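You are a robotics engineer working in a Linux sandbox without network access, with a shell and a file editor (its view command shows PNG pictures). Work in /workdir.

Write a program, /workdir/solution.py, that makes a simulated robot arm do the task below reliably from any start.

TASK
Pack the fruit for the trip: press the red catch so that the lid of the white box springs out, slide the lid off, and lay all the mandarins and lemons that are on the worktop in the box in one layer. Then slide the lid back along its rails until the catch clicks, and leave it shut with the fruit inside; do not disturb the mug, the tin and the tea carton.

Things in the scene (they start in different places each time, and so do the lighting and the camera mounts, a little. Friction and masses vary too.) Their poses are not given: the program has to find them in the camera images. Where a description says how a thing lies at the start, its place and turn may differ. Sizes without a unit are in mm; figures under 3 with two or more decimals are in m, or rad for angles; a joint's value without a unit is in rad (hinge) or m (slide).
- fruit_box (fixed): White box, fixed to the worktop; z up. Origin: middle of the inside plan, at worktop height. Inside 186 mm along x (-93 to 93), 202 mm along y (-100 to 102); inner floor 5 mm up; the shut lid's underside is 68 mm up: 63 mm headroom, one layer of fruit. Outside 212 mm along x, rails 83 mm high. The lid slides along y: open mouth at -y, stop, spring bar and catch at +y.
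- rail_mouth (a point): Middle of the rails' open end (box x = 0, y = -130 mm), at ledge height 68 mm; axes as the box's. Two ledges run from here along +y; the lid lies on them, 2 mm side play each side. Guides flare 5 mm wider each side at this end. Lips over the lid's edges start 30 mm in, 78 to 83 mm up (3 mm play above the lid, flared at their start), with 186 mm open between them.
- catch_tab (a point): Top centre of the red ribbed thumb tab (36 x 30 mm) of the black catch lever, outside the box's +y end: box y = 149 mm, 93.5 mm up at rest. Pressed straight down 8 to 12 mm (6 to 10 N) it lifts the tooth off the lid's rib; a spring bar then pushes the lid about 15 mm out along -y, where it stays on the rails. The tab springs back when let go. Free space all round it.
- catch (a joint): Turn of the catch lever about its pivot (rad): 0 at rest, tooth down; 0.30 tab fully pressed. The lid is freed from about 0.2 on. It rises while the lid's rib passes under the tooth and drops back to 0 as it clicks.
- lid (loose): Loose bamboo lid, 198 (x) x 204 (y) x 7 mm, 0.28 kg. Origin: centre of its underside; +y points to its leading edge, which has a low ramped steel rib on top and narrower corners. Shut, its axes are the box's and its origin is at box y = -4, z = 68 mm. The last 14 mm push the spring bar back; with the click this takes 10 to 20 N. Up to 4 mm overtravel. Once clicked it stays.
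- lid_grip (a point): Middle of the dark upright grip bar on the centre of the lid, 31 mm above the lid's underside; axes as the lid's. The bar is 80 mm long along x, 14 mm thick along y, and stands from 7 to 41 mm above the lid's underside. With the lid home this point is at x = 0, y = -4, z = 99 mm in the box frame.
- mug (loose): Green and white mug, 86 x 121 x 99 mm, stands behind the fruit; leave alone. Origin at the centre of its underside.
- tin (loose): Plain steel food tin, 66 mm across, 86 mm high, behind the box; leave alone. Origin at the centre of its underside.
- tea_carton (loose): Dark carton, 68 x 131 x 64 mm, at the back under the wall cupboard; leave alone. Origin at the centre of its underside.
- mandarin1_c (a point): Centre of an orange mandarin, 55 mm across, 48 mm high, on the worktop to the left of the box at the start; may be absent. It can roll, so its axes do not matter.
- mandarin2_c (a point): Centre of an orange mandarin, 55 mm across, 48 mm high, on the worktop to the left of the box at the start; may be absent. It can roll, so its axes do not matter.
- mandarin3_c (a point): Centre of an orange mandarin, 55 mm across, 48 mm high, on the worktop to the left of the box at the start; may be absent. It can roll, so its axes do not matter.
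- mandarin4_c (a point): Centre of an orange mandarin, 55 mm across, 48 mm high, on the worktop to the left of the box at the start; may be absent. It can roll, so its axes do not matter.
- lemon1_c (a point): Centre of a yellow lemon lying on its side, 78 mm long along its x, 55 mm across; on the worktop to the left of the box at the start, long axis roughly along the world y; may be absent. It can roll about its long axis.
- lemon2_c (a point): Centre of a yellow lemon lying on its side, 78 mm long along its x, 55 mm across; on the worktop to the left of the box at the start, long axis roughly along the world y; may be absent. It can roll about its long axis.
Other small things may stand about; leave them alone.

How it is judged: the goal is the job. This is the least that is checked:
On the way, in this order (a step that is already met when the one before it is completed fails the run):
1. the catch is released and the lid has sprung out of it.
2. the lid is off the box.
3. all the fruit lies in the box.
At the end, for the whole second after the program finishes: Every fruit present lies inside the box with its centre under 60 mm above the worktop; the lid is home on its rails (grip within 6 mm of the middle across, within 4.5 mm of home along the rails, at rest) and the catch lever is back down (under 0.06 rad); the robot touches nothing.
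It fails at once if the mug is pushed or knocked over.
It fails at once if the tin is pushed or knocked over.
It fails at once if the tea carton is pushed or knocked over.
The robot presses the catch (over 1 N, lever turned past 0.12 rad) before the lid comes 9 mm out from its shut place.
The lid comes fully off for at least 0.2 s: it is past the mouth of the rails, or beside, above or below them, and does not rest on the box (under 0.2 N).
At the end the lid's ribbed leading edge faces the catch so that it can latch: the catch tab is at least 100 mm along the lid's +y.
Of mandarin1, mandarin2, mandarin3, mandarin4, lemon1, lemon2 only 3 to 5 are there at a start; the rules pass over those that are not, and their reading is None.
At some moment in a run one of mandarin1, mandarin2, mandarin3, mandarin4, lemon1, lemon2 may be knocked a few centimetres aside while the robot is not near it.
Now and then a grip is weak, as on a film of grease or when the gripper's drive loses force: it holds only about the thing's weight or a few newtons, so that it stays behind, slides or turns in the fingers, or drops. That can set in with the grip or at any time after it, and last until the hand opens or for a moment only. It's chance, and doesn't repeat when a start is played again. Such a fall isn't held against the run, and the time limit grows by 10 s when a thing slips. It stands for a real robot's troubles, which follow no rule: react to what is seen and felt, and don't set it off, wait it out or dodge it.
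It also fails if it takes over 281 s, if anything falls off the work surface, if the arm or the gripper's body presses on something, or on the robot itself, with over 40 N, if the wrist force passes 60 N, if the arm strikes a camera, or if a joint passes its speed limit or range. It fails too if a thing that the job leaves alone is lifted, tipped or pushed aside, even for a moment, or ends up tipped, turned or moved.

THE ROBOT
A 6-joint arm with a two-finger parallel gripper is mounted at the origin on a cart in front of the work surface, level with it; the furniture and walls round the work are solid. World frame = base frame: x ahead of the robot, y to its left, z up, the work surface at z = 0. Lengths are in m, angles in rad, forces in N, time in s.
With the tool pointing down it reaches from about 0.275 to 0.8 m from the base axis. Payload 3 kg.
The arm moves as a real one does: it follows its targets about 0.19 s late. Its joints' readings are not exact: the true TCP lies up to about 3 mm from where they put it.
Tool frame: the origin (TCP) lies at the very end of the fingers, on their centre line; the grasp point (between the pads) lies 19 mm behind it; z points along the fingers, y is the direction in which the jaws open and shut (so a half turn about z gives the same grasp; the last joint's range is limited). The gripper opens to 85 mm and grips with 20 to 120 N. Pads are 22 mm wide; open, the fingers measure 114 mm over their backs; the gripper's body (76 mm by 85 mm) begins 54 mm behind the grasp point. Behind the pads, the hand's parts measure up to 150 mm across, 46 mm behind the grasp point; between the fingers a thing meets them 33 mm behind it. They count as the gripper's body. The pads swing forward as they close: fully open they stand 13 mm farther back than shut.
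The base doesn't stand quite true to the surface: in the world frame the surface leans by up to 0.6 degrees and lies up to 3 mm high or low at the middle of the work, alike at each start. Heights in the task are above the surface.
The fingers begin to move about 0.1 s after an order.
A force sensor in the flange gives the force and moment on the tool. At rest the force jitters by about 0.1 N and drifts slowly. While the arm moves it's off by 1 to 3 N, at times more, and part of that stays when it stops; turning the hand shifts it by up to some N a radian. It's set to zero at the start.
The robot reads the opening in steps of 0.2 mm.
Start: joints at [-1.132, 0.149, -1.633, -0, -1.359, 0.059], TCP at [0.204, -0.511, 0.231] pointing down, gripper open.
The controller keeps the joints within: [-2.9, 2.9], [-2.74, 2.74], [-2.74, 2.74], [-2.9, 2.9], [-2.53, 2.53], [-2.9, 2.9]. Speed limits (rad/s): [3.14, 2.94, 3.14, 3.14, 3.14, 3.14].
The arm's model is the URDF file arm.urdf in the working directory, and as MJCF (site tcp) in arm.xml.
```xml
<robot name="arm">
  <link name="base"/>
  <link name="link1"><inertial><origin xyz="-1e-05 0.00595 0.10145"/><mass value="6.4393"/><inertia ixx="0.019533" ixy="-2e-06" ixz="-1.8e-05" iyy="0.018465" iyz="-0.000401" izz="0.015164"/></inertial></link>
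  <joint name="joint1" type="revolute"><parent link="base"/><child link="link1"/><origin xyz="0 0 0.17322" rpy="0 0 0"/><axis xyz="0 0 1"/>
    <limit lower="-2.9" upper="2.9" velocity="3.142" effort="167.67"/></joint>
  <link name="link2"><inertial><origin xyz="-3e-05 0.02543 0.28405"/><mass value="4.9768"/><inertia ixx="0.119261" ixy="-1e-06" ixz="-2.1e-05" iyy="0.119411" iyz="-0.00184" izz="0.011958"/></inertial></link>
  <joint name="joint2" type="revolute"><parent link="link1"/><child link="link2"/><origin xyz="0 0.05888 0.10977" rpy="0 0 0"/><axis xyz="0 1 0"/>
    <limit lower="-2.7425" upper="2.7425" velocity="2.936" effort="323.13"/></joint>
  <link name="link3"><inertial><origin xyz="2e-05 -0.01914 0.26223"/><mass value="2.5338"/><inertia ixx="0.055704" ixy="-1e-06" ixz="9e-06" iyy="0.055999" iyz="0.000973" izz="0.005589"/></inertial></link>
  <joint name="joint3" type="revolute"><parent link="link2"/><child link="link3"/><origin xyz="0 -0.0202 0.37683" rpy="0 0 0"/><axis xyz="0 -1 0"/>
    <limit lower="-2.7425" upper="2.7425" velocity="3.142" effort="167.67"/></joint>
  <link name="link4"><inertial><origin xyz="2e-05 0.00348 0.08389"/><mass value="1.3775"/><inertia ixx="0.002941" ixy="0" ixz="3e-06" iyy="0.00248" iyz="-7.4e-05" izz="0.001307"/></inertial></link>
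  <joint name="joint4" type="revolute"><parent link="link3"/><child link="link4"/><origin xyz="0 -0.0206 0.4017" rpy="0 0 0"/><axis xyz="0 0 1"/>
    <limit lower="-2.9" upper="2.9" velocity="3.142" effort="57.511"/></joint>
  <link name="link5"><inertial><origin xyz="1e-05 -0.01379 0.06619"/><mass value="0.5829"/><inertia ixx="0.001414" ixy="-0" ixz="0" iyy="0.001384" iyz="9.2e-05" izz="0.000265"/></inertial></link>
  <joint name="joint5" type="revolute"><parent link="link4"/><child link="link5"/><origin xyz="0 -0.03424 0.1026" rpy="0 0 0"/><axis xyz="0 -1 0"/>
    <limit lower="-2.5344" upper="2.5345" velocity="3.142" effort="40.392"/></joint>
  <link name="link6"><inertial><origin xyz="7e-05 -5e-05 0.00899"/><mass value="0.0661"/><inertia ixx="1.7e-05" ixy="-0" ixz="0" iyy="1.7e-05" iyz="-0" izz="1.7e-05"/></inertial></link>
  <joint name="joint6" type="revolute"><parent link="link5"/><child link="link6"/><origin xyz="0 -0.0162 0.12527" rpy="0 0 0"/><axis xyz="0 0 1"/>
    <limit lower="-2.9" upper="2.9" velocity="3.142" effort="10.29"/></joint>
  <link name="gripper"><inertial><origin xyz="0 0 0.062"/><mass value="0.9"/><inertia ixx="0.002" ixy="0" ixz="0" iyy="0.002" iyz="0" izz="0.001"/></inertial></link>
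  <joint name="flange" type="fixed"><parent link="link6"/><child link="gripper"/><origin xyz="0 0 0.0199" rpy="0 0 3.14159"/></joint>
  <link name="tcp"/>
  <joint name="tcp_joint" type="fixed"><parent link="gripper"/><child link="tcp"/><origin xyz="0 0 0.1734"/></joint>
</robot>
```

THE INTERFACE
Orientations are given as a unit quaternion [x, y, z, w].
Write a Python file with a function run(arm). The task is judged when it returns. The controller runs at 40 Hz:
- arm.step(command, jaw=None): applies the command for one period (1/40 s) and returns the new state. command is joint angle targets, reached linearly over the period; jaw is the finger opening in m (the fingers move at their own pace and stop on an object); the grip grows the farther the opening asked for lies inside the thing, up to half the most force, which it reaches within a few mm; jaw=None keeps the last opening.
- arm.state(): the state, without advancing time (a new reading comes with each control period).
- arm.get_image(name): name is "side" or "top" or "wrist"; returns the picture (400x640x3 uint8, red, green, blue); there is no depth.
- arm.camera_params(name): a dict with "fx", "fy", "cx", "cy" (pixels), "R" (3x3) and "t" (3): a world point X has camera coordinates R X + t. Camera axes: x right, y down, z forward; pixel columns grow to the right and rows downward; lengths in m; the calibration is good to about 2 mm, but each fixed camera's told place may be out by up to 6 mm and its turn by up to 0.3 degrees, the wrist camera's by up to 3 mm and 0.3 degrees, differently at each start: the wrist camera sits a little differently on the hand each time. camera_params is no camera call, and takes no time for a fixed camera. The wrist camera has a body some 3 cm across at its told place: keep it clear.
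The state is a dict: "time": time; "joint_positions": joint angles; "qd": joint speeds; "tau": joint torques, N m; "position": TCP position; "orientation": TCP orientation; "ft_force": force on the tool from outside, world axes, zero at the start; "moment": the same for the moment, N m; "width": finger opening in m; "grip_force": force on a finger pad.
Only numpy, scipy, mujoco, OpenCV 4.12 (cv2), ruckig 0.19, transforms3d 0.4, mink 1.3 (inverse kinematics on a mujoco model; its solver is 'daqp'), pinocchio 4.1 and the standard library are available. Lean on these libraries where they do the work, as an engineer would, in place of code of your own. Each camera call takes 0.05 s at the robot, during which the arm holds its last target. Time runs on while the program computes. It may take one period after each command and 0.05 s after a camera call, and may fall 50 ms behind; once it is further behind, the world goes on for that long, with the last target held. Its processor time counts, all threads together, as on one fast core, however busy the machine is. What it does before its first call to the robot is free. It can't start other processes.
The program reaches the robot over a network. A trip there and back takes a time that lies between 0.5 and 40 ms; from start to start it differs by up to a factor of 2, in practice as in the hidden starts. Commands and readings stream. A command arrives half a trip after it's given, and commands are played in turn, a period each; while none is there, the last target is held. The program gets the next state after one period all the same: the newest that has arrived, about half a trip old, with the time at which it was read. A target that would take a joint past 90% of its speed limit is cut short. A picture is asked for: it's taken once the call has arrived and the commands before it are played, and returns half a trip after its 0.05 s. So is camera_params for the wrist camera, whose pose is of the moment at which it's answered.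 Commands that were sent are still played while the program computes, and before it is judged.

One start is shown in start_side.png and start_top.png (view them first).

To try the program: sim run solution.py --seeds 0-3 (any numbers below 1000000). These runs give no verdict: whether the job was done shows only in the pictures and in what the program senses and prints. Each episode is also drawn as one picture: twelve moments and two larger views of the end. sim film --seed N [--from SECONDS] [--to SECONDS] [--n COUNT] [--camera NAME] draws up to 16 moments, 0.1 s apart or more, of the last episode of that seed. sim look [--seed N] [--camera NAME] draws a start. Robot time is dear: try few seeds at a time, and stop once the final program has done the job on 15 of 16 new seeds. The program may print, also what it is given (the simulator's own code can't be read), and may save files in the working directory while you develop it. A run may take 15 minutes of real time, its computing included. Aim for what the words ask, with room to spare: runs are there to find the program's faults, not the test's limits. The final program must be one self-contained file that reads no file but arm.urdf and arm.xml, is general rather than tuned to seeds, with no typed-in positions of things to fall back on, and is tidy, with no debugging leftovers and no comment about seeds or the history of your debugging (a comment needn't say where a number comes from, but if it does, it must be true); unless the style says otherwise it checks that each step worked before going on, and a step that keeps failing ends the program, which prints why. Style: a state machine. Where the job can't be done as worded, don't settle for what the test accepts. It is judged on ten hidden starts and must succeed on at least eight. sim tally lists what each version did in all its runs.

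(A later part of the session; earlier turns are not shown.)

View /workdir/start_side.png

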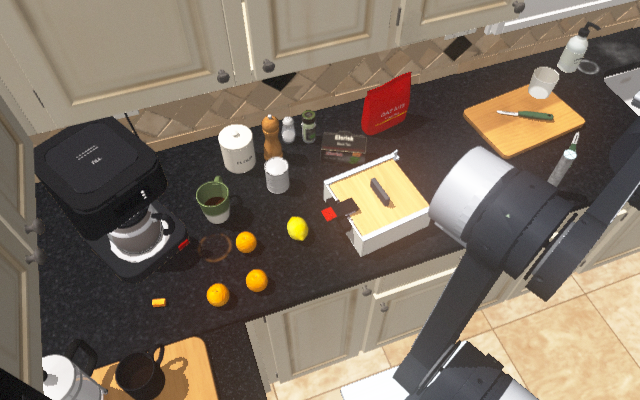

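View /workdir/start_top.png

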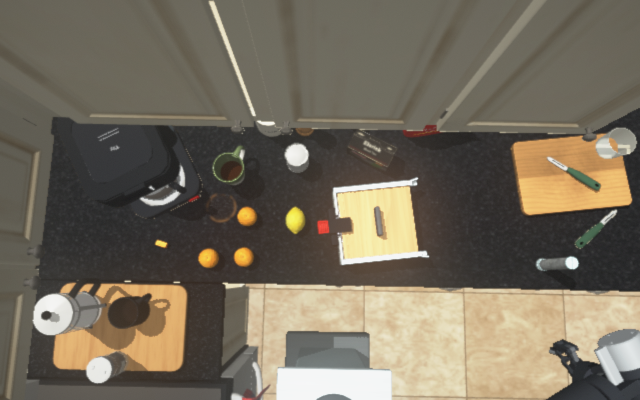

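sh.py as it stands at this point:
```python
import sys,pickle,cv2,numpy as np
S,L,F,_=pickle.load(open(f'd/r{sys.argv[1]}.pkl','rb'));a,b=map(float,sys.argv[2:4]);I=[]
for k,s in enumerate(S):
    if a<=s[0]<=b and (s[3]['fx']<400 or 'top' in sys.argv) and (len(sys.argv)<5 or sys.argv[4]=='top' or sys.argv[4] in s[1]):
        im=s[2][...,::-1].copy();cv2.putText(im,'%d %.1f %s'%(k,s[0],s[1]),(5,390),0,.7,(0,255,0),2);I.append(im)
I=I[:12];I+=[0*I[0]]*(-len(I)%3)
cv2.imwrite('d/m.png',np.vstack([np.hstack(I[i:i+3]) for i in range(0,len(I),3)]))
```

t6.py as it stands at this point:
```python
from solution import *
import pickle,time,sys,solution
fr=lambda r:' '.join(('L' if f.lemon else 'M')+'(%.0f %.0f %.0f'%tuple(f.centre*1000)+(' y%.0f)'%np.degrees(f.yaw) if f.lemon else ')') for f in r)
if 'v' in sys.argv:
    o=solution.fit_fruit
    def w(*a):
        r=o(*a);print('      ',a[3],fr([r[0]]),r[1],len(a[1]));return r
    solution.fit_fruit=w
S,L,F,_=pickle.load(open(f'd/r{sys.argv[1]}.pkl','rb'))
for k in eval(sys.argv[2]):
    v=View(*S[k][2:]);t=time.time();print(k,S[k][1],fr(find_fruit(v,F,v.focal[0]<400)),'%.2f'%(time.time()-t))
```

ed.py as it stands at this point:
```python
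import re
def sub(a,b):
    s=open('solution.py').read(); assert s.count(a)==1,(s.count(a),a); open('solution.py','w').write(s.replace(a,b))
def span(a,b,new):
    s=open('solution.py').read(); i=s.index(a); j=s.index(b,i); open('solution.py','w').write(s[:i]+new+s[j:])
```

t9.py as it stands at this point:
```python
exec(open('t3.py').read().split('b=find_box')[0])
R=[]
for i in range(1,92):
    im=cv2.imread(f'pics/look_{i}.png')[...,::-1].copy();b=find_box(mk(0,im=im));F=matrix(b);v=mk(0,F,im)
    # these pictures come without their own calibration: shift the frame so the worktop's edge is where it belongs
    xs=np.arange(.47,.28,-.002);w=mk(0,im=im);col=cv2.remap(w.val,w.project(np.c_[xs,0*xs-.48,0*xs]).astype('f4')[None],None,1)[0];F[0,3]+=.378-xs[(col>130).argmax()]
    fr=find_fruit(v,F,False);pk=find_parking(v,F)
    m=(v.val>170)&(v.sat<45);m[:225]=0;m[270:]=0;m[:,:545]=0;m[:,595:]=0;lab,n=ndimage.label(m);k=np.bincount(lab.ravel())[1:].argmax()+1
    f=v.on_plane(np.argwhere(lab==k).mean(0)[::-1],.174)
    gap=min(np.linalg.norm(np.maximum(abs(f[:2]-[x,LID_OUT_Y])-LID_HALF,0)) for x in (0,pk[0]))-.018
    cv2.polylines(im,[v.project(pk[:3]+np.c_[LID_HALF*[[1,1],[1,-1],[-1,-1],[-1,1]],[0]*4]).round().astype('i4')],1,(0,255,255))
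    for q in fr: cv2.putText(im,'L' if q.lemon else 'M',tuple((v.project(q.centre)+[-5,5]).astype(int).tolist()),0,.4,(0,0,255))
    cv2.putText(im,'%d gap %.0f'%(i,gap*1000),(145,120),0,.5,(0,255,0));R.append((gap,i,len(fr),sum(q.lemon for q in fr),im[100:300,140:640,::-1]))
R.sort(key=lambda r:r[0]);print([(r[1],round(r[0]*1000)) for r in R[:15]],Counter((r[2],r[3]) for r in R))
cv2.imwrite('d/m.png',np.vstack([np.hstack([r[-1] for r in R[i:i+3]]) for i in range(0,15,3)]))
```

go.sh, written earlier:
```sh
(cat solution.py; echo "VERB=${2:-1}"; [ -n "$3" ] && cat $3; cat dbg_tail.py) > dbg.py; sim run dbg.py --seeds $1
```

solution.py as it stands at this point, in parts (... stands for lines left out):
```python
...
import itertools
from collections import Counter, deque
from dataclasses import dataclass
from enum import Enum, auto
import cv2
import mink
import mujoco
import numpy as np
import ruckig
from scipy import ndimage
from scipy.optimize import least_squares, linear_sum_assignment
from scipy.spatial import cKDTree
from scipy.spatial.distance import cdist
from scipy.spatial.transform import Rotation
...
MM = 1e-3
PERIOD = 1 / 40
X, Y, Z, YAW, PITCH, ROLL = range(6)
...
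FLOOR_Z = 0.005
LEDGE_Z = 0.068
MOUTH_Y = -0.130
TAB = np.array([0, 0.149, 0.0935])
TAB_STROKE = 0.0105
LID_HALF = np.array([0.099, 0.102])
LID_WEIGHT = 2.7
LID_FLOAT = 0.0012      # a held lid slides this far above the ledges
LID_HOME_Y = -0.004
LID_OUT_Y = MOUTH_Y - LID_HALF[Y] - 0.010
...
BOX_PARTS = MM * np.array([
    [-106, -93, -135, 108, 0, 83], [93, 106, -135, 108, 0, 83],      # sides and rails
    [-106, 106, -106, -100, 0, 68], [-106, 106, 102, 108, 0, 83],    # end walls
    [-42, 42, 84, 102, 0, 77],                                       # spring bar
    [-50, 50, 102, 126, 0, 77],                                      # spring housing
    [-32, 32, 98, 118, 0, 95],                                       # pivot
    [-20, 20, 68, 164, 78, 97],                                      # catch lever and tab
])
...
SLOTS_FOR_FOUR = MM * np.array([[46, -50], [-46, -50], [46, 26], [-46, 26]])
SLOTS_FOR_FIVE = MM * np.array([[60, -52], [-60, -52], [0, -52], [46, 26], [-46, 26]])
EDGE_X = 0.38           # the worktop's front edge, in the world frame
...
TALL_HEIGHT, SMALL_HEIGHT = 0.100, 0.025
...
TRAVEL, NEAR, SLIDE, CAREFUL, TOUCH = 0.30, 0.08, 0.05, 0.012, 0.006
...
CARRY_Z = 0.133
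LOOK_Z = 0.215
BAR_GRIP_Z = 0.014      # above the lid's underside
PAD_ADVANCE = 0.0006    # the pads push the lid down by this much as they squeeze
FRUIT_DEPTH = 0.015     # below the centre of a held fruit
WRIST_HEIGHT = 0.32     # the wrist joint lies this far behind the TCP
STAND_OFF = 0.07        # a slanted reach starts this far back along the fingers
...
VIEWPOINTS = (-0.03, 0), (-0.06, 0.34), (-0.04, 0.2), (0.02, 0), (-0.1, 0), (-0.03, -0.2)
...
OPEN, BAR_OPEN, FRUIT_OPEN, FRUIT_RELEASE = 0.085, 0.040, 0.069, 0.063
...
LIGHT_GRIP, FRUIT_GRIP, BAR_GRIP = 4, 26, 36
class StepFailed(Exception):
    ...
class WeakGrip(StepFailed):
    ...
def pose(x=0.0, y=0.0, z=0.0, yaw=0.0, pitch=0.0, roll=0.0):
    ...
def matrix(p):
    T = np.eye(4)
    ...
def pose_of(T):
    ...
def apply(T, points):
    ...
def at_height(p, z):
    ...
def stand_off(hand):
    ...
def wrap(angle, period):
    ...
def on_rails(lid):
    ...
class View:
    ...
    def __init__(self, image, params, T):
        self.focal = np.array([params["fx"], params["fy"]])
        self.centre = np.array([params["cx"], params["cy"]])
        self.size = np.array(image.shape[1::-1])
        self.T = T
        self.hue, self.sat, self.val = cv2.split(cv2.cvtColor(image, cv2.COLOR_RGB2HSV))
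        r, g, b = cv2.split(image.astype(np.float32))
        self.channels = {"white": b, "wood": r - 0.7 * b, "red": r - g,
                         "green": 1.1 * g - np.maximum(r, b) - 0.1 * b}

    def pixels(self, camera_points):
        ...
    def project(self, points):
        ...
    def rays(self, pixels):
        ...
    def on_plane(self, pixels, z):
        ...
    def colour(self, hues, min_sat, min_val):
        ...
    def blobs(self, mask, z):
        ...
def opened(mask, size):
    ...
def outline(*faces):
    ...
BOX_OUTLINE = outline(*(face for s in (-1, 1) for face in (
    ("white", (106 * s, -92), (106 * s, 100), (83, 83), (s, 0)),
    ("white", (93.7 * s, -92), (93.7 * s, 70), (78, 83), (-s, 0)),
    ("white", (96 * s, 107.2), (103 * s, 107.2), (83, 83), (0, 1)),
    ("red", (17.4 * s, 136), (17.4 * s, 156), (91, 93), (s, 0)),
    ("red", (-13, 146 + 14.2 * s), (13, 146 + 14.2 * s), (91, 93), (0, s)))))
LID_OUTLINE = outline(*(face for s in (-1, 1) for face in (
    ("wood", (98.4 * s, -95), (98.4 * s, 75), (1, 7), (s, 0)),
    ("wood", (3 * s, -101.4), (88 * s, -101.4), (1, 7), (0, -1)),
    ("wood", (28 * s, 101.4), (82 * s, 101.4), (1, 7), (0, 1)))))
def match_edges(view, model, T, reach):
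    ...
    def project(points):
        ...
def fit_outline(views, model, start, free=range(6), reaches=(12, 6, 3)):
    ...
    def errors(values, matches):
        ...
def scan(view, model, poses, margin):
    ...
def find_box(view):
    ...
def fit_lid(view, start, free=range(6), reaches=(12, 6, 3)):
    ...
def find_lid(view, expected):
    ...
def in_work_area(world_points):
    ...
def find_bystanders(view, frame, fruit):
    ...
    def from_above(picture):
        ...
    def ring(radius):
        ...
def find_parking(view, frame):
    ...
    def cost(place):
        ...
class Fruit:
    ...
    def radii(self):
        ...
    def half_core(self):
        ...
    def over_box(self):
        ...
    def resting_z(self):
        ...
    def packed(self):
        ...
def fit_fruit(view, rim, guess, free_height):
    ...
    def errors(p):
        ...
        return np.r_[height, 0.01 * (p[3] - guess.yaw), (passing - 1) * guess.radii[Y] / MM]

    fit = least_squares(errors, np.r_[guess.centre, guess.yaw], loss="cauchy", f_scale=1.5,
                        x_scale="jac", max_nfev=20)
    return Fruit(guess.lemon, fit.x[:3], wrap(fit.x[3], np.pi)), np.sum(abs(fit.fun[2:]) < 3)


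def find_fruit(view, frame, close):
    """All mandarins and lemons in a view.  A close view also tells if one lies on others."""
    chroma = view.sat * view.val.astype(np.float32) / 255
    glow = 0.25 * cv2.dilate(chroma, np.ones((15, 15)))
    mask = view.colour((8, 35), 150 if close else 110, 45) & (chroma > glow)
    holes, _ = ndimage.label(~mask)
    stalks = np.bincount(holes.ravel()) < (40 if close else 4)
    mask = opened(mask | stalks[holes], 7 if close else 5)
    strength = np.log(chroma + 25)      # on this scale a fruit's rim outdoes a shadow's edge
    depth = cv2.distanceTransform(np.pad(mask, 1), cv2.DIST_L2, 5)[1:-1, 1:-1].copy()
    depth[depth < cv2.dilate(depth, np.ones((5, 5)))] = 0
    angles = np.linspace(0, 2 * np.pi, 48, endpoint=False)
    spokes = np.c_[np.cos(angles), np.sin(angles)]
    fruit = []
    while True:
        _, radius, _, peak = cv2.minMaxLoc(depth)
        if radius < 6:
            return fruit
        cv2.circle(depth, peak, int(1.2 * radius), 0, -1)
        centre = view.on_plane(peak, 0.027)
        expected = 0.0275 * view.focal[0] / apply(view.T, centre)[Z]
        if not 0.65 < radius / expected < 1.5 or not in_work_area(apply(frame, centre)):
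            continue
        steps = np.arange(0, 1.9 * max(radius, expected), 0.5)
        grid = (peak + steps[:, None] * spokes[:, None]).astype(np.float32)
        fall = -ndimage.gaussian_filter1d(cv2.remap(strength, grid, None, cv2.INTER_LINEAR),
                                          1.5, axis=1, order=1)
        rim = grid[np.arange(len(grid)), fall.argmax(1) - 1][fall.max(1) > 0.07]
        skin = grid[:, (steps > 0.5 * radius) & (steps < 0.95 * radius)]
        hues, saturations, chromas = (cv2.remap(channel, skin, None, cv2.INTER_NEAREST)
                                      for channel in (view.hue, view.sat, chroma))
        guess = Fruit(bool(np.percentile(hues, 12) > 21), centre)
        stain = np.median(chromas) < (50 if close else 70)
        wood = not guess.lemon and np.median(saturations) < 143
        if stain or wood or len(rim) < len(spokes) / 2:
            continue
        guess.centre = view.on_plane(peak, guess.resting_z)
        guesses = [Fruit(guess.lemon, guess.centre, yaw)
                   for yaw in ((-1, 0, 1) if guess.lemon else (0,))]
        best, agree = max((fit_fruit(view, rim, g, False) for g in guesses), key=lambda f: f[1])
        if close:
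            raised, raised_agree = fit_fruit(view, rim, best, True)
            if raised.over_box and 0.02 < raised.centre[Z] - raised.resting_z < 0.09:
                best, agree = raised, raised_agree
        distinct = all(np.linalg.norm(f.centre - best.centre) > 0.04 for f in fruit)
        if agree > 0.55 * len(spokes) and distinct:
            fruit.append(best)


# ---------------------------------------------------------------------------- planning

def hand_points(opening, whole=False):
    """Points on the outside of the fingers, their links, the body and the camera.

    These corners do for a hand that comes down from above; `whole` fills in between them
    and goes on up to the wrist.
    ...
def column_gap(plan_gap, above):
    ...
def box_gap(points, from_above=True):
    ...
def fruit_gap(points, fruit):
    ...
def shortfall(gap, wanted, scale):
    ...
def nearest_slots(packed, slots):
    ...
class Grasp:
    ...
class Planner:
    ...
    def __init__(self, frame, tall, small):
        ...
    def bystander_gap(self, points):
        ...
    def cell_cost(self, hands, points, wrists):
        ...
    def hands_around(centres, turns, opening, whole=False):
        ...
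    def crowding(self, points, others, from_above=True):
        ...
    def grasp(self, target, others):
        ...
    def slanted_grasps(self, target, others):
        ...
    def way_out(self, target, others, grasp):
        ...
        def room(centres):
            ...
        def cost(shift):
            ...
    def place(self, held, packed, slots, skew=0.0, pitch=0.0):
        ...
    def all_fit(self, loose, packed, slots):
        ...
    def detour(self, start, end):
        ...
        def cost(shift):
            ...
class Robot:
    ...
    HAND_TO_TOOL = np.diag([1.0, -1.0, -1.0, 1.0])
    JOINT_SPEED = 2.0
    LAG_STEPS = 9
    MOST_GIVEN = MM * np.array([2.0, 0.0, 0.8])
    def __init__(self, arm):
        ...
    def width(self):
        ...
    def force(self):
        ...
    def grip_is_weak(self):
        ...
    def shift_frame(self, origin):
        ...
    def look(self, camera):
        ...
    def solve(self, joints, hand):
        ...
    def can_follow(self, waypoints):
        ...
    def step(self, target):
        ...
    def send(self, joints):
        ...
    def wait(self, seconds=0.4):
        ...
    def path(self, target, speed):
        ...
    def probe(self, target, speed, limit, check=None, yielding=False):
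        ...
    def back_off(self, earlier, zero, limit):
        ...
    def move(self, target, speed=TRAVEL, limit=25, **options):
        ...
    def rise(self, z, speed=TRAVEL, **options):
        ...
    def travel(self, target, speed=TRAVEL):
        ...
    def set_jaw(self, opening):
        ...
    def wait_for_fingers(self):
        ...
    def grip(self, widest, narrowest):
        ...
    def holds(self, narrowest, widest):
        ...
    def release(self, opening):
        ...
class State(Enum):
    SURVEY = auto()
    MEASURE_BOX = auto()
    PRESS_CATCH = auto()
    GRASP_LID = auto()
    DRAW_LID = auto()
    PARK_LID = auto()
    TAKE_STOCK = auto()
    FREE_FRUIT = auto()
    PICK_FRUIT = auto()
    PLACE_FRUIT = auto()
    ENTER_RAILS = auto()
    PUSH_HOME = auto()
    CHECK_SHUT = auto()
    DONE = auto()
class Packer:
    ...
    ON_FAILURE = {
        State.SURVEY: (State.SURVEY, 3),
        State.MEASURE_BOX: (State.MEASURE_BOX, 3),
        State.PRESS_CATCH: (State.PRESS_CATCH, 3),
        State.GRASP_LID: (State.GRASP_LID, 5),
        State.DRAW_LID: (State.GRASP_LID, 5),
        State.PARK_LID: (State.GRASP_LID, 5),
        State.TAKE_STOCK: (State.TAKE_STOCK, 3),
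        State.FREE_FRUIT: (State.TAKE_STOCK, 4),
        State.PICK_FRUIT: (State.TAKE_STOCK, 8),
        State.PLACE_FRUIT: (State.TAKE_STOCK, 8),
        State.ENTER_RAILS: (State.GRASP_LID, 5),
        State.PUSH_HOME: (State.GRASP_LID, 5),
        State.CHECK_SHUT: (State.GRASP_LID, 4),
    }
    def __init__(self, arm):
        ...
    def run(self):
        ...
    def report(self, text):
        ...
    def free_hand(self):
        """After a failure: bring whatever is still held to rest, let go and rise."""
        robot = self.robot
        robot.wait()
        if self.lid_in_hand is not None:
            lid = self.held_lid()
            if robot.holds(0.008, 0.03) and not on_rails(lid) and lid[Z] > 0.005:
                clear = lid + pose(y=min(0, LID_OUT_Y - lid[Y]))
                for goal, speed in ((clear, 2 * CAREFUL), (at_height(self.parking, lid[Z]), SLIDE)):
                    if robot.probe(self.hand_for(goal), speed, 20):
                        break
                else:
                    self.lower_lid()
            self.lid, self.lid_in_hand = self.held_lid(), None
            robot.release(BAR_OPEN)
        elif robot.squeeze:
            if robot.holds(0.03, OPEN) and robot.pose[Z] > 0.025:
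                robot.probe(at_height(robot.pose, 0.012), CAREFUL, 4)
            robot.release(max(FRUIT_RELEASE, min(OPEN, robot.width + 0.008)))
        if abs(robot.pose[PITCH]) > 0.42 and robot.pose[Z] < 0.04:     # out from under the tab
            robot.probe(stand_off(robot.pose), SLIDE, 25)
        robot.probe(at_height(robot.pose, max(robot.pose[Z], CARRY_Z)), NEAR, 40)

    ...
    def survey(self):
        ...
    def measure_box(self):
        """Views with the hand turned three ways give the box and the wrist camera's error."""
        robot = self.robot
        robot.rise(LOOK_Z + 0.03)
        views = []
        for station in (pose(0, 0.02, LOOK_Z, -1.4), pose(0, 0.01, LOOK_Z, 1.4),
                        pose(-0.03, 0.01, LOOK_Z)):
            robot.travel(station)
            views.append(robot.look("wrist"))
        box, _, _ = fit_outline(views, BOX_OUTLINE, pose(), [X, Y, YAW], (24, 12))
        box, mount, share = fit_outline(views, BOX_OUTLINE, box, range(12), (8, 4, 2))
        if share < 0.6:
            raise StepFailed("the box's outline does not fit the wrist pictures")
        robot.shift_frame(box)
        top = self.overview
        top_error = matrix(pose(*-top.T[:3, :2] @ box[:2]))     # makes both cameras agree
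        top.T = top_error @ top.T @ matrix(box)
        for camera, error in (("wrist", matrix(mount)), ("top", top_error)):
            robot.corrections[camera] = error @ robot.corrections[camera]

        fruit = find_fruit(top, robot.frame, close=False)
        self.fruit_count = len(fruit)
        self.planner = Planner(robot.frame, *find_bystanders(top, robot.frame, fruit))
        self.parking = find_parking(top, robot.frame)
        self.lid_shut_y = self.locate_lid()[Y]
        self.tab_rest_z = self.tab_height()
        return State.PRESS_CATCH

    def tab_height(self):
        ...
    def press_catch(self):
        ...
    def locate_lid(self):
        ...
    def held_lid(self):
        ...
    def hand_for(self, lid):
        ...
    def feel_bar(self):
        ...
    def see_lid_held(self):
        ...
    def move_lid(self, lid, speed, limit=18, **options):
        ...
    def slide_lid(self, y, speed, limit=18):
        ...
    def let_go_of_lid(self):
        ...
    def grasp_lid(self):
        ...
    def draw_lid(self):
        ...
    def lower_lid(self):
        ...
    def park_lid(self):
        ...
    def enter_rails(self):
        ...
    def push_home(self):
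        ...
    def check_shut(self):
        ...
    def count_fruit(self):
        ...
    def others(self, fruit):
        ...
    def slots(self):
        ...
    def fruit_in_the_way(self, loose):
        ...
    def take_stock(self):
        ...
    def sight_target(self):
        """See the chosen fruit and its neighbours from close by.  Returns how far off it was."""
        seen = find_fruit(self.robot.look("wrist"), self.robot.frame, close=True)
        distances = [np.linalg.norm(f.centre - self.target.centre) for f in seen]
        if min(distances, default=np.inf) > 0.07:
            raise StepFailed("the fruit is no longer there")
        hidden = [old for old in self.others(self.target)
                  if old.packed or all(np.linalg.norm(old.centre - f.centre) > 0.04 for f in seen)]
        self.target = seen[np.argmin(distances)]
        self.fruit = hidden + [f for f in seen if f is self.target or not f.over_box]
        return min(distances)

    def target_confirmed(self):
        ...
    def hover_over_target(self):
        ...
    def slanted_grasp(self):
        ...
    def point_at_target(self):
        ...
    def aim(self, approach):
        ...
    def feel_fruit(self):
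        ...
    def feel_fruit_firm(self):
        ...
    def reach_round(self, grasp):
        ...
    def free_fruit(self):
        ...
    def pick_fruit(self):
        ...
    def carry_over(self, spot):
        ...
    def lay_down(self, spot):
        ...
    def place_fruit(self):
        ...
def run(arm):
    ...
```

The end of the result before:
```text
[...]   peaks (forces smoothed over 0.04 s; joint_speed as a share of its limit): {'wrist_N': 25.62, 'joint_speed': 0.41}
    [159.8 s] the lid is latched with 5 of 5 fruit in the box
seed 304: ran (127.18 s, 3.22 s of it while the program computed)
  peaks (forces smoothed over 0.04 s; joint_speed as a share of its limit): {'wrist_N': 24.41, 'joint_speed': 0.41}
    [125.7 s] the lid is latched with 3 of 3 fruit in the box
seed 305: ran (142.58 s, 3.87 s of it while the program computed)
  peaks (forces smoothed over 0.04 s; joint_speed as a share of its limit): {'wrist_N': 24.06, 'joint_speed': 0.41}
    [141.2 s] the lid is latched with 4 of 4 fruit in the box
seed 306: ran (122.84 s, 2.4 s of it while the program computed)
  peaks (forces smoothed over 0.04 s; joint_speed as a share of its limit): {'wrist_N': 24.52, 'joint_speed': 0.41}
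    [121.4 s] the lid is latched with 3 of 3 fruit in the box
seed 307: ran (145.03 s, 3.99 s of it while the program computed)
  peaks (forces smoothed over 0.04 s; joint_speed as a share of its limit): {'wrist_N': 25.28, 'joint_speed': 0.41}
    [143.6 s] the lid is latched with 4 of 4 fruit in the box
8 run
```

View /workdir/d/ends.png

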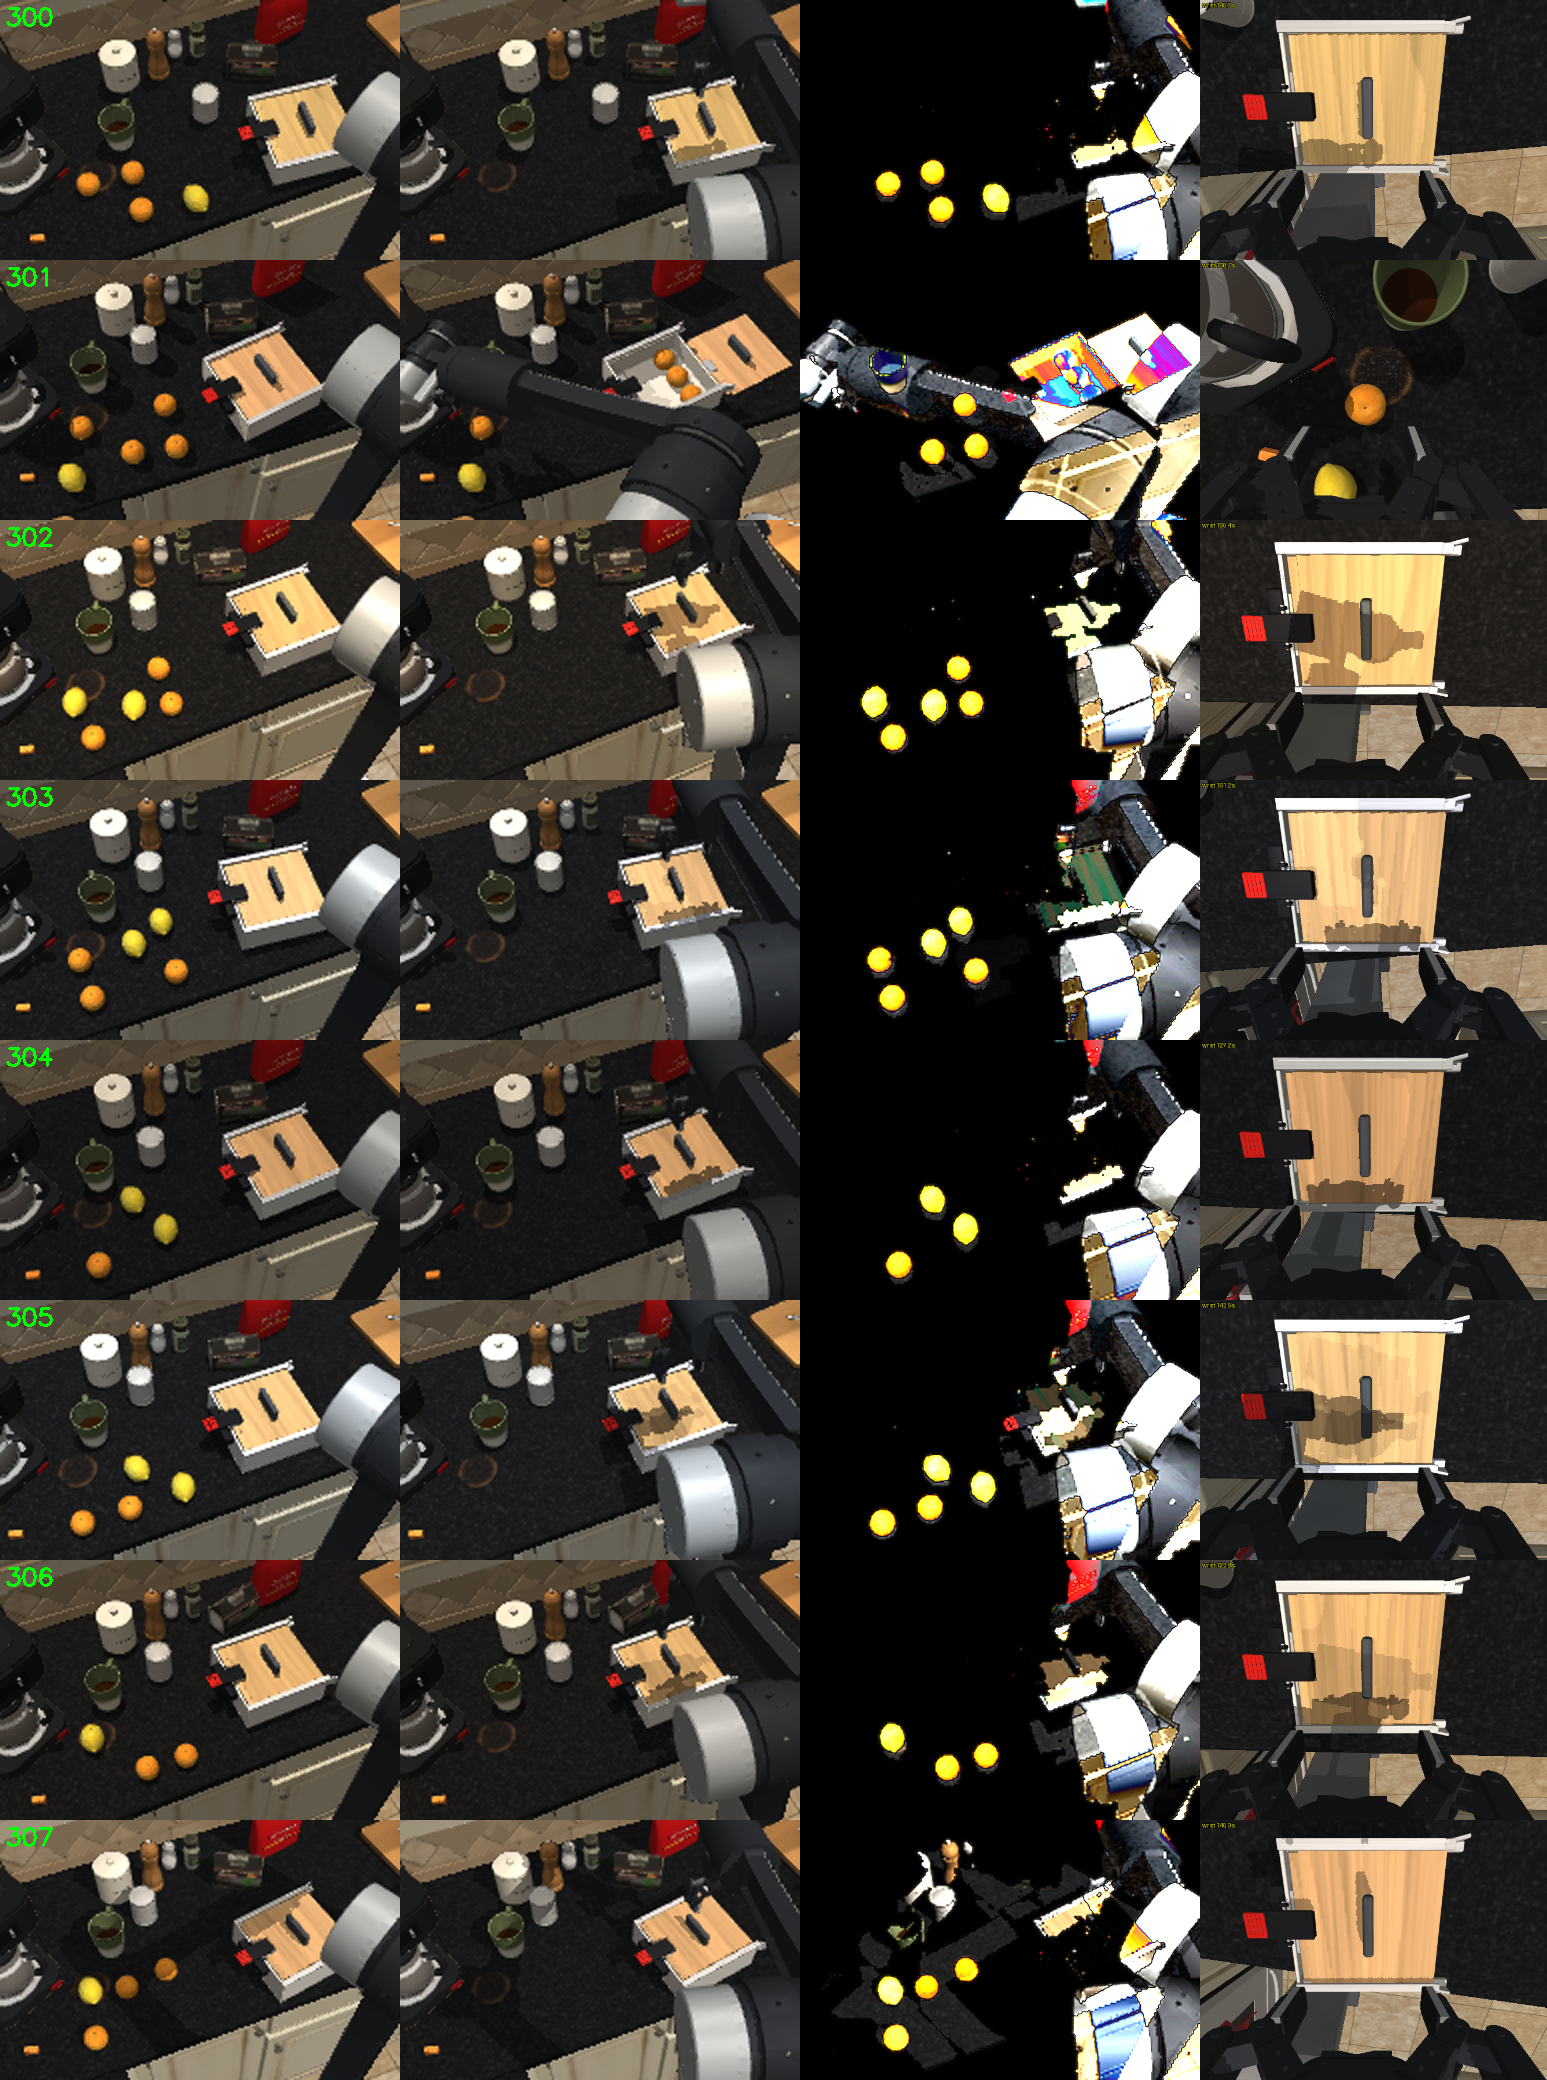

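```bash
cd /workdir; cat > inj3.py <<'E'
def inject(P):
    def look_only():
        r=P.robot;P.fruit=find_fruit(r.look('top'),r.frame,False)
        for f in list(P.fruit):
            P.target=f;P.hover_over_target();s=find_fruit(r.look('wrist'),r.frame,True)
            print('LOOK',f.lemon,f.centre*1000,[round(1000*np.linalg.norm(q.centre-f.centre)) for q in s])
        return State.DONE
    P.press_catch=look_only
E
bash go.sh 301 1 inj3.py | tee d/o.txt; t=$(awk '/tag/{print $2}' d/o.txt); python3 sh.py $t 10 30; python3 t6.py $t 'range(7,len(S))' v | grep -v ' L('
```

View /workdir/d/m.png

```text
seed 301: ran (20.08 s, 0.83 s of it while the program computed)
  peaks (forces smoothed over 0.04 s; joint_speed as a share of its limit): {'wrist_N': 1.19, 'joint_speed': 0.41}
  printed:
      0.0 SURVEY      F[0. 0. 0.] [ 0. -4. 68.  0.  0.  0.] g0
      0.0 MEASURE_BOX F[4.3 2.2 2.3] [535.7 -84.2   1.9   9.3   0.4   0.4][-0.6  0.4  0.1  0.  -0.1  0. ] n=5 shut -4.5
    LOOK True [-14.2 499.1  27.5] [131, 147, 243, 275]
    LOOK False [-18.2 354.   24. ] [3, 142, 144, 145, 100]
    LOOK False [-53.  260.2  24. ] [2, 119, 101, 241]
    LOOK False [ 60.  234.1  24. ] [2, 203, 114, 274, 142]
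    LOOK False [ 95.6 434.8  24. ] [204, 229, 124]
    [ 18.7 s] the lid is latched with 5 of 5 fruit in the box
    tag 4553
seed 301 drawn, picture: /workdir/pics/film_37_301.png
1 run
       False M(99 432 24) 43 48
       True M(99 432 25) 43 48
       False M(-16 353 24) 48 48
       True M(-14 356 29) 48 48
       False M(-51 259 24) 48 48
       True M(-48 267 32) 48 48
       False M(61 235 24) 32 48
       True M(61 230 18) 33 48
7 MEASURE_BOX M(99 432 24) M(-16 353 24) M(-51 259 24) M(61 235 24) 0.06
       False M(-15 353 24) 30 32
       True M(-16 353 23) 30 32
       False M(100 433 24) 33 41
       True M(99 432 27) 33 41
       False M(61 232 24) 48 48
       True M(61 233 26) 48 48
       False M(-51 259 24) 46 48
       True M(-50 260 26) 46 48
       False M(-51 260 24) 43 45
       True M(-51 260 22) 43 45
       False M(63 233 24) 40 48
       True M(63 233 28) 41 48
       False M(-15 353 24) 48 48
       True M(-15 352 27) 48 48
       False M(62 234 24) 48 48
       True M(61 234 22) 48 48
       False M(100 433 24) 37 48
       True M(101 427 32) 37 48
       False M(-51 261 24) 48 48
       True M(-47 260 29) 48 48
       False M(-14 355 24) 35 48
       True M(-10 350 33) 35 48
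       False M(61 233 24) 48 48
       True M(63 237 30) 48 48
```

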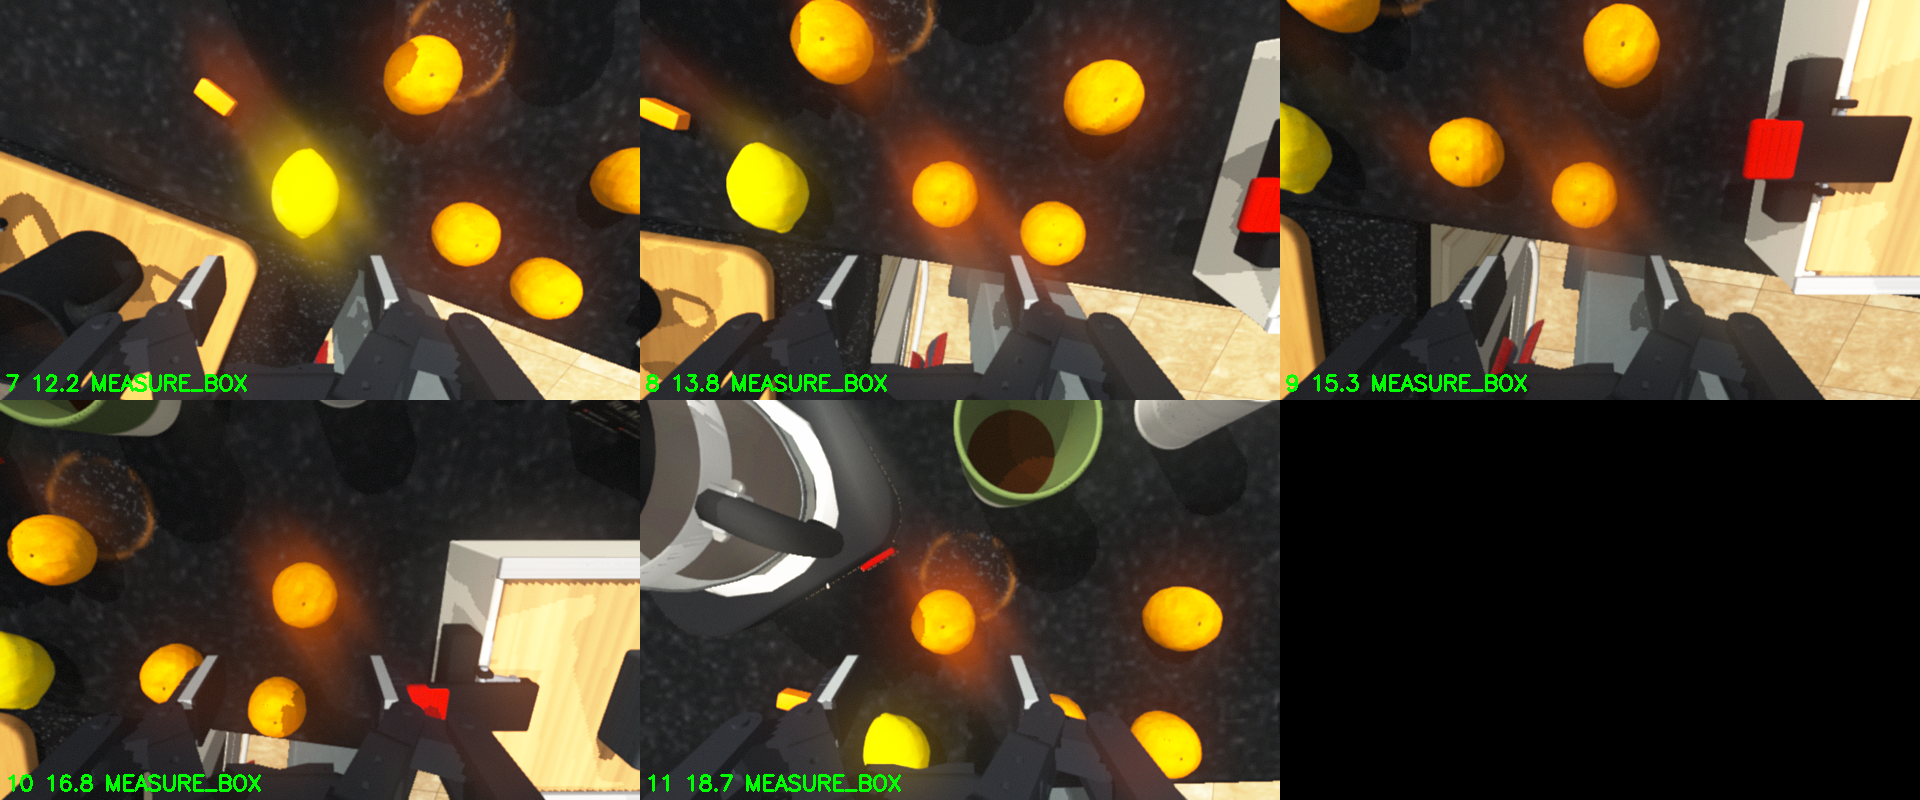

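```bash
cd /workdir; cp solution.py v3.py; python3 - <<'E'
from ed import *
span('def find_fruit','# ---------------------------------------------------------------------------- planning','''def round_patches(mask, close):
    """Centre pixel and radius of the discs that fit inside a mask, largest first."""
    holes, _ = ndimage.label(~mask)
    stalks = np.bincount(holes.ravel()) < (40 if close else 4)
    mask = opened(mask | stalks[holes], 7 if close else 5)
    depth = cv2.distanceTransform(np.pad(mask, 1), cv2.DIST_L2, 5)[1:-1, 1:-1].copy()
    depth[depth < cv2.dilate(depth, np.ones((5, 5)))] = 0
    while True:
        _, radius, _, peak = cv2.minMaxLoc(depth)
        if radius < 6:
            return
        cv2.circle(depth, peak, int(1.2 * radius), 0, -1)
        yield peak, radius


def fruit_at(view, peak, radius, close):
    """The fruit that explains a coloured patch and the share of its rim that agrees, or None."""
    centre = view.on_plane(peak, 0.027)
    expected = 0.0275 * view.focal[0] / apply(view.T, centre)[Z]
    if not 0.65 < radius / expected < 1.5:
        return None
    angles = np.linspace(0, 2 * np.pi, 48, endpoint=False)
    spokes = np.c_[np.cos(angles), np.sin(angles)]
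    steps = np.arange(0, 1.9 * max(radius, expected), 0.5)
    grid = (peak + steps[:, None] * spokes[:, None]).astype(np.float32)
    chroma = cv2.remap(view.chroma, grid, None, cv2.INTER_LINEAR)
    # On a log scale the rim outdoes the edge of a shadow that falls across the fruit.
    fall = -ndimage.gaussian_filter1d(np.log(chroma + 25), 1.5, axis=1, order=1)
    rim = grid[np.arange(len(grid)), fall.argmax(1) - 1][fall.max(1) > 0.03]

    skin = (steps > 0.5 * min(radius, expected)) & (steps < 0.9 * min(radius, expected))
    hues, saturations = (cv2.remap(channel, grid[:, skin], None, cv2.INTER_NEAREST)
                         for channel in (view.hue, view.sat))
    hue = np.percentile(hues, 12)
    stain = np.median(chroma[:, skin]) < (50 if close else 70)
    wood = hue < 22 and np.median(saturations) < 143
    if stain or wood or len(rim) < len(spokes) / 2:
        return None

    # Between orange and yellow both kinds are tried, and the shape decides.
    guesses = [Fruit(False, centre)] if hue < 24 else []
    guesses += [Fruit(True, centre, yaw) for yaw in (-1, 0, 1) if hue > 20]
    for guess in guesses:
        guess.centre = view.on_plane(peak, guess.resting_z)
    best, agree = max((fit_fruit(view, rim, g, False) for g in guesses), key=lambda fit: fit[1])
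    if close:
        raised, raised_agree = fit_fruit(view, rim, best, True)
        if raised.over_box and 0.02 < raised.centre[Z] - raised.resting_z < 0.09:
            best, agree = raised, raised_agree
    return best, agree / len(spokes)


def find_fruit(view, frame, close):
    """All mandarins and lemons in a view.  A close view also tells if one lies on others."""
    coloured = view.colour((8, 35), 150 if close else 110, 45)
    fits = []
    # The low threshold keeps a fruit's shaded side; the high one cuts off a smudged lens's glow.
    for share, window in ((0.25, 15), (0.8, 61 if close else 21)):
        vivid = view.chroma > share * cv2.dilate(view.chroma, np.ones((window, window)))
        for peak, radius in round_patches(coloured & vivid, close):
            known = any(agree > 0.9 and np.linalg.norm(view.project(f.centre) - peak) < radius
                        for f, agree in fits)
            if not known and in_work_area(apply(frame, view.on_plane(peak, 0.027))):
                fits += filter(None, [fruit_at(view, peak, radius, close)])
    fruit = []
    for new, agree in sorted(fits, key=lambda fit: -fit[1]):
        if agree > 0.55 and all(np.linalg.norm(f.centre - new.centre) > 0.04 for f in fruit):
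            fruit.append(new)
    return fruit


''')
sub('''        r, g, b = cv2.split''','''        self.chroma = self.sat * self.val.astype(np.float32) / 255
        r, g, b = cv2.split''')
span('''        seen = find_fruit(self.robot.look("wrist")''','        hidden = [old','''        robot = self.robot
        here = robot.pose
        for aside in (0, 0.05, -0.05):
            if aside:
                robot.travel(at_height(here, CARRY_Z + 0.02) + pose(-0.02, aside), 2 * NEAR)
            seen = find_fruit(robot.look("wrist"), robot.frame, close=True)
            distances = [np.linalg.norm(f.centre - self.target.centre) for f in seen]
            if min(distances, default=np.inf) < 0.07:
                break
        else:
            raise StepFailed("the fruit is no longer there")
''')
sub('for aside in (0, 0.05, -0.05):','for aside in (0, -0.07):')
E
cat > t12.py <<'E'
import glob,pickle,time,numpy as np,cv2,solution as N,v3 as O
fr=lambda f:('L' if f.lemon else 'M')+'(%.0f %.0f %.0f)'%tuple(f.centre*1000)
n=0;T=0;C=[]
for p in glob.glob('d/r*.pkl'):
    S,L,F,_=pickle.load(open(p,'rb'))
    for k,s in enumerate(S):
        if k<6 or not(any(w in s[1] for w in('PICK','TAKE','FREE')) or '4553' in p): continue
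        c=s[3]['fx']<400;v=N.View(*s[2:]);t=time.time();a=N.find_fruit(v,F,c);T+=time.time()-t;b=O.find_fruit(O.View(*s[2:]),F,c);n+=1
        d=lambda a,b:[f for f in a if not any(g.lemon==f.lemon and np.linalg.norm(g.centre-f.centre)<.003 for g in b)]
        for tag,l in (('+',d(a,b)),('-',d(b,a))):
            for f in l:
                t=cv2.getRectSubPix(s[2],(190,150),tuple(map(float,np.clip(v.project(f.centre),0,[639,399]))))[...,::-1].copy();cv2.putText(t,tag+fr(f),(2,14),0,.5,(0,255,0));cv2.circle(t,(95,75),2,(255,0,0),-1);C.append(t)
print(n,T/n,len(C));C=C[:64];C+=[0*C[0]]*(-len(C)%8);cv2.imwrite('d/m.png',np.vstack([np.hstack(C[i:i+8]) for i in range(0,len(C),8)]))
E
python3 t12.py; python3 t6.py 4553 'range(7,len(S))'; python3 t9.py >d/o.txt; cat d/o.txt; python3 t12.py >/dev/null
```

View /workdir/d/m.png

```text
169 0.0732061157565145 25
7 MEASURE_BOX M(-16 353 24) M(-51 259 24) L(-10 498 27 y8) M(99 432 24) M(61 235 24) 0.18
8 MEASURE_BOX L(-10 498 27 y11) M(61 232 24) M(-15 353 24) M(-51 259 24) M(99 433 24) 0.16
9 MEASURE_BOX M(-15 353 24) M(-51 260 24) M(62 233 24) L(-9 498 27 y19) 0.11
10 MEASURE_BOX M(62 234 24) M(100 434 24) M(-51 261 24) M(-14 355 24) L(-9 499 27 y21) 0.22
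11 MEASURE_BOX M(61 233 24) M(99 434 24) L(-10 498 27 y12) L(-46 269 27 y76) 0.26
[(91, 19), (48, 30), (25, 31), (79, 34), (17, 36), (30, 42), (6, 44), (45, 49), (49, 56), (3, 57), (82, 57), (77, 58), (81, 59), (34, 60), (31, 61)] Counter({(3, 1): 23, (5, 2): 16, (4, 1): 16, (4, 2): 14, (5, 1): 9, (3, 0): 8, (3, 2): 4, (4, 0): 1})
```

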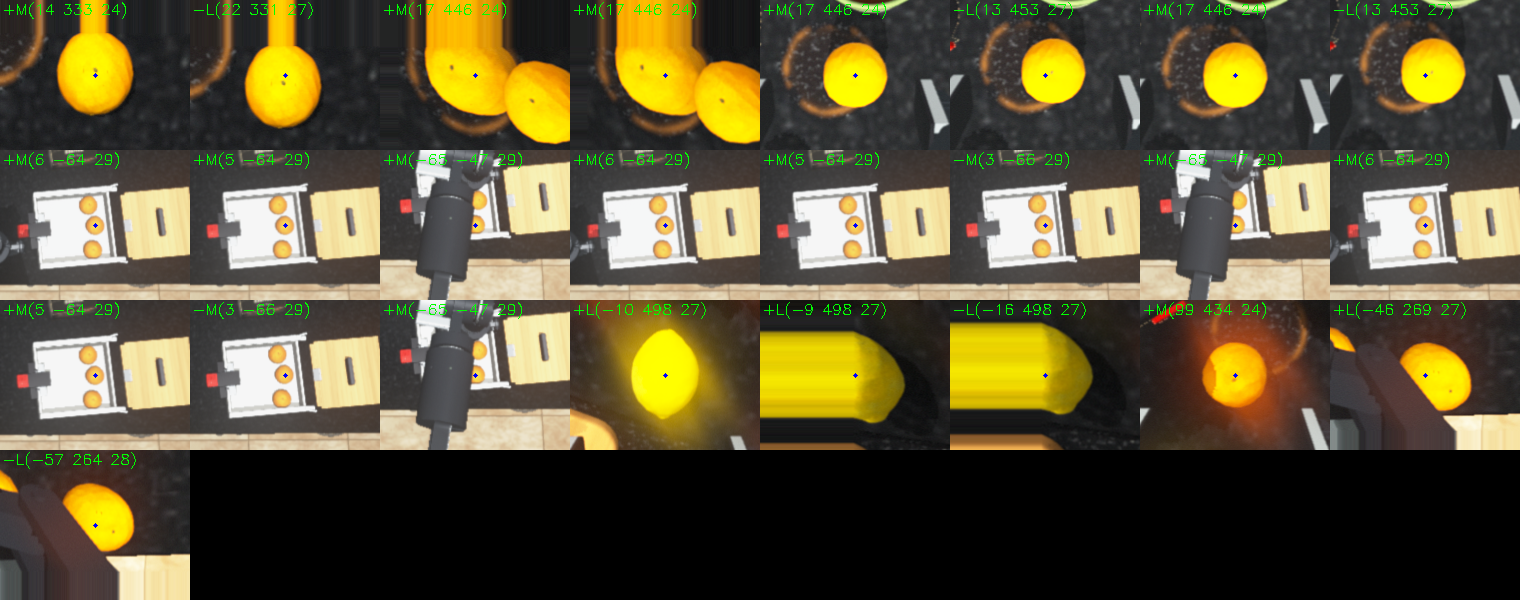

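```bash
cd /workdir; python3 - <<'E'
from ed import *
sub('''    # Between orange and yellow both kinds are tried, and the shape decides.
    guesses = [Fruit(False, centre)] if hue < 24 else []
''','''    # An overexposed mandarin looks yellow too, so a clearly better fit overrules the colour.
    guesses = [Fruit(False, centre)] if close or hue < 24 else []
''')
sub('''for g in guesses), key=lambda fit: fit[1])''','''for g in guesses),
                      key=lambda fit: fit[1] + 4.5 * (fit[0].lemon == (hue > 23)))''')
E
python3 t12.py; python3 t6.py 4553 'range(7,len(S))'; awk 'length>100{print FNR}' solution.py; md5sum solution.py; sim run solution.py --seeds 301
```

```text
169 0.08617634180734848 25
7 MEASURE_BOX M(-16 353 24) M(-51 259 24) L(-10 498 27 y8) M(99 432 24) M(61 235 24) 0.19
8 MEASURE_BOX L(-10 498 27 y11) M(61 232 24) M(-15 353 24) M(-51 259 24) M(99 433 24) 0.19
9 MEASURE_BOX M(-15 353 24) M(-51 260 24) M(62 233 24) L(-9 498 27 y19) 0.18
10 MEASURE_BOX M(62 234 24) M(100 434 24) M(-51 261 24) M(-14 355 24) L(-9 499 27 y21) 0.27
11 MEASURE_BOX M(61 233 24) M(99 434 24) M(-52 259 24) L(-10 498 27 y12) 0.28
9cd022173d72f2644cfe46d529f02e4c  solution.py
seed 301: ran (172.84 s, 5.88 s of it while the program computed)
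  peaks (forces smoothed over 0.04 s; joint_speed as a share of its limit): {'wrist_N': 24.57, 'joint_speed': 0.41}
  printed:
    [171.4 s] the lid is latched with 5 of 5 fruit in the box
seed 301 drawn, picture: /workdir/pics/film_38_301.png
1 run
```

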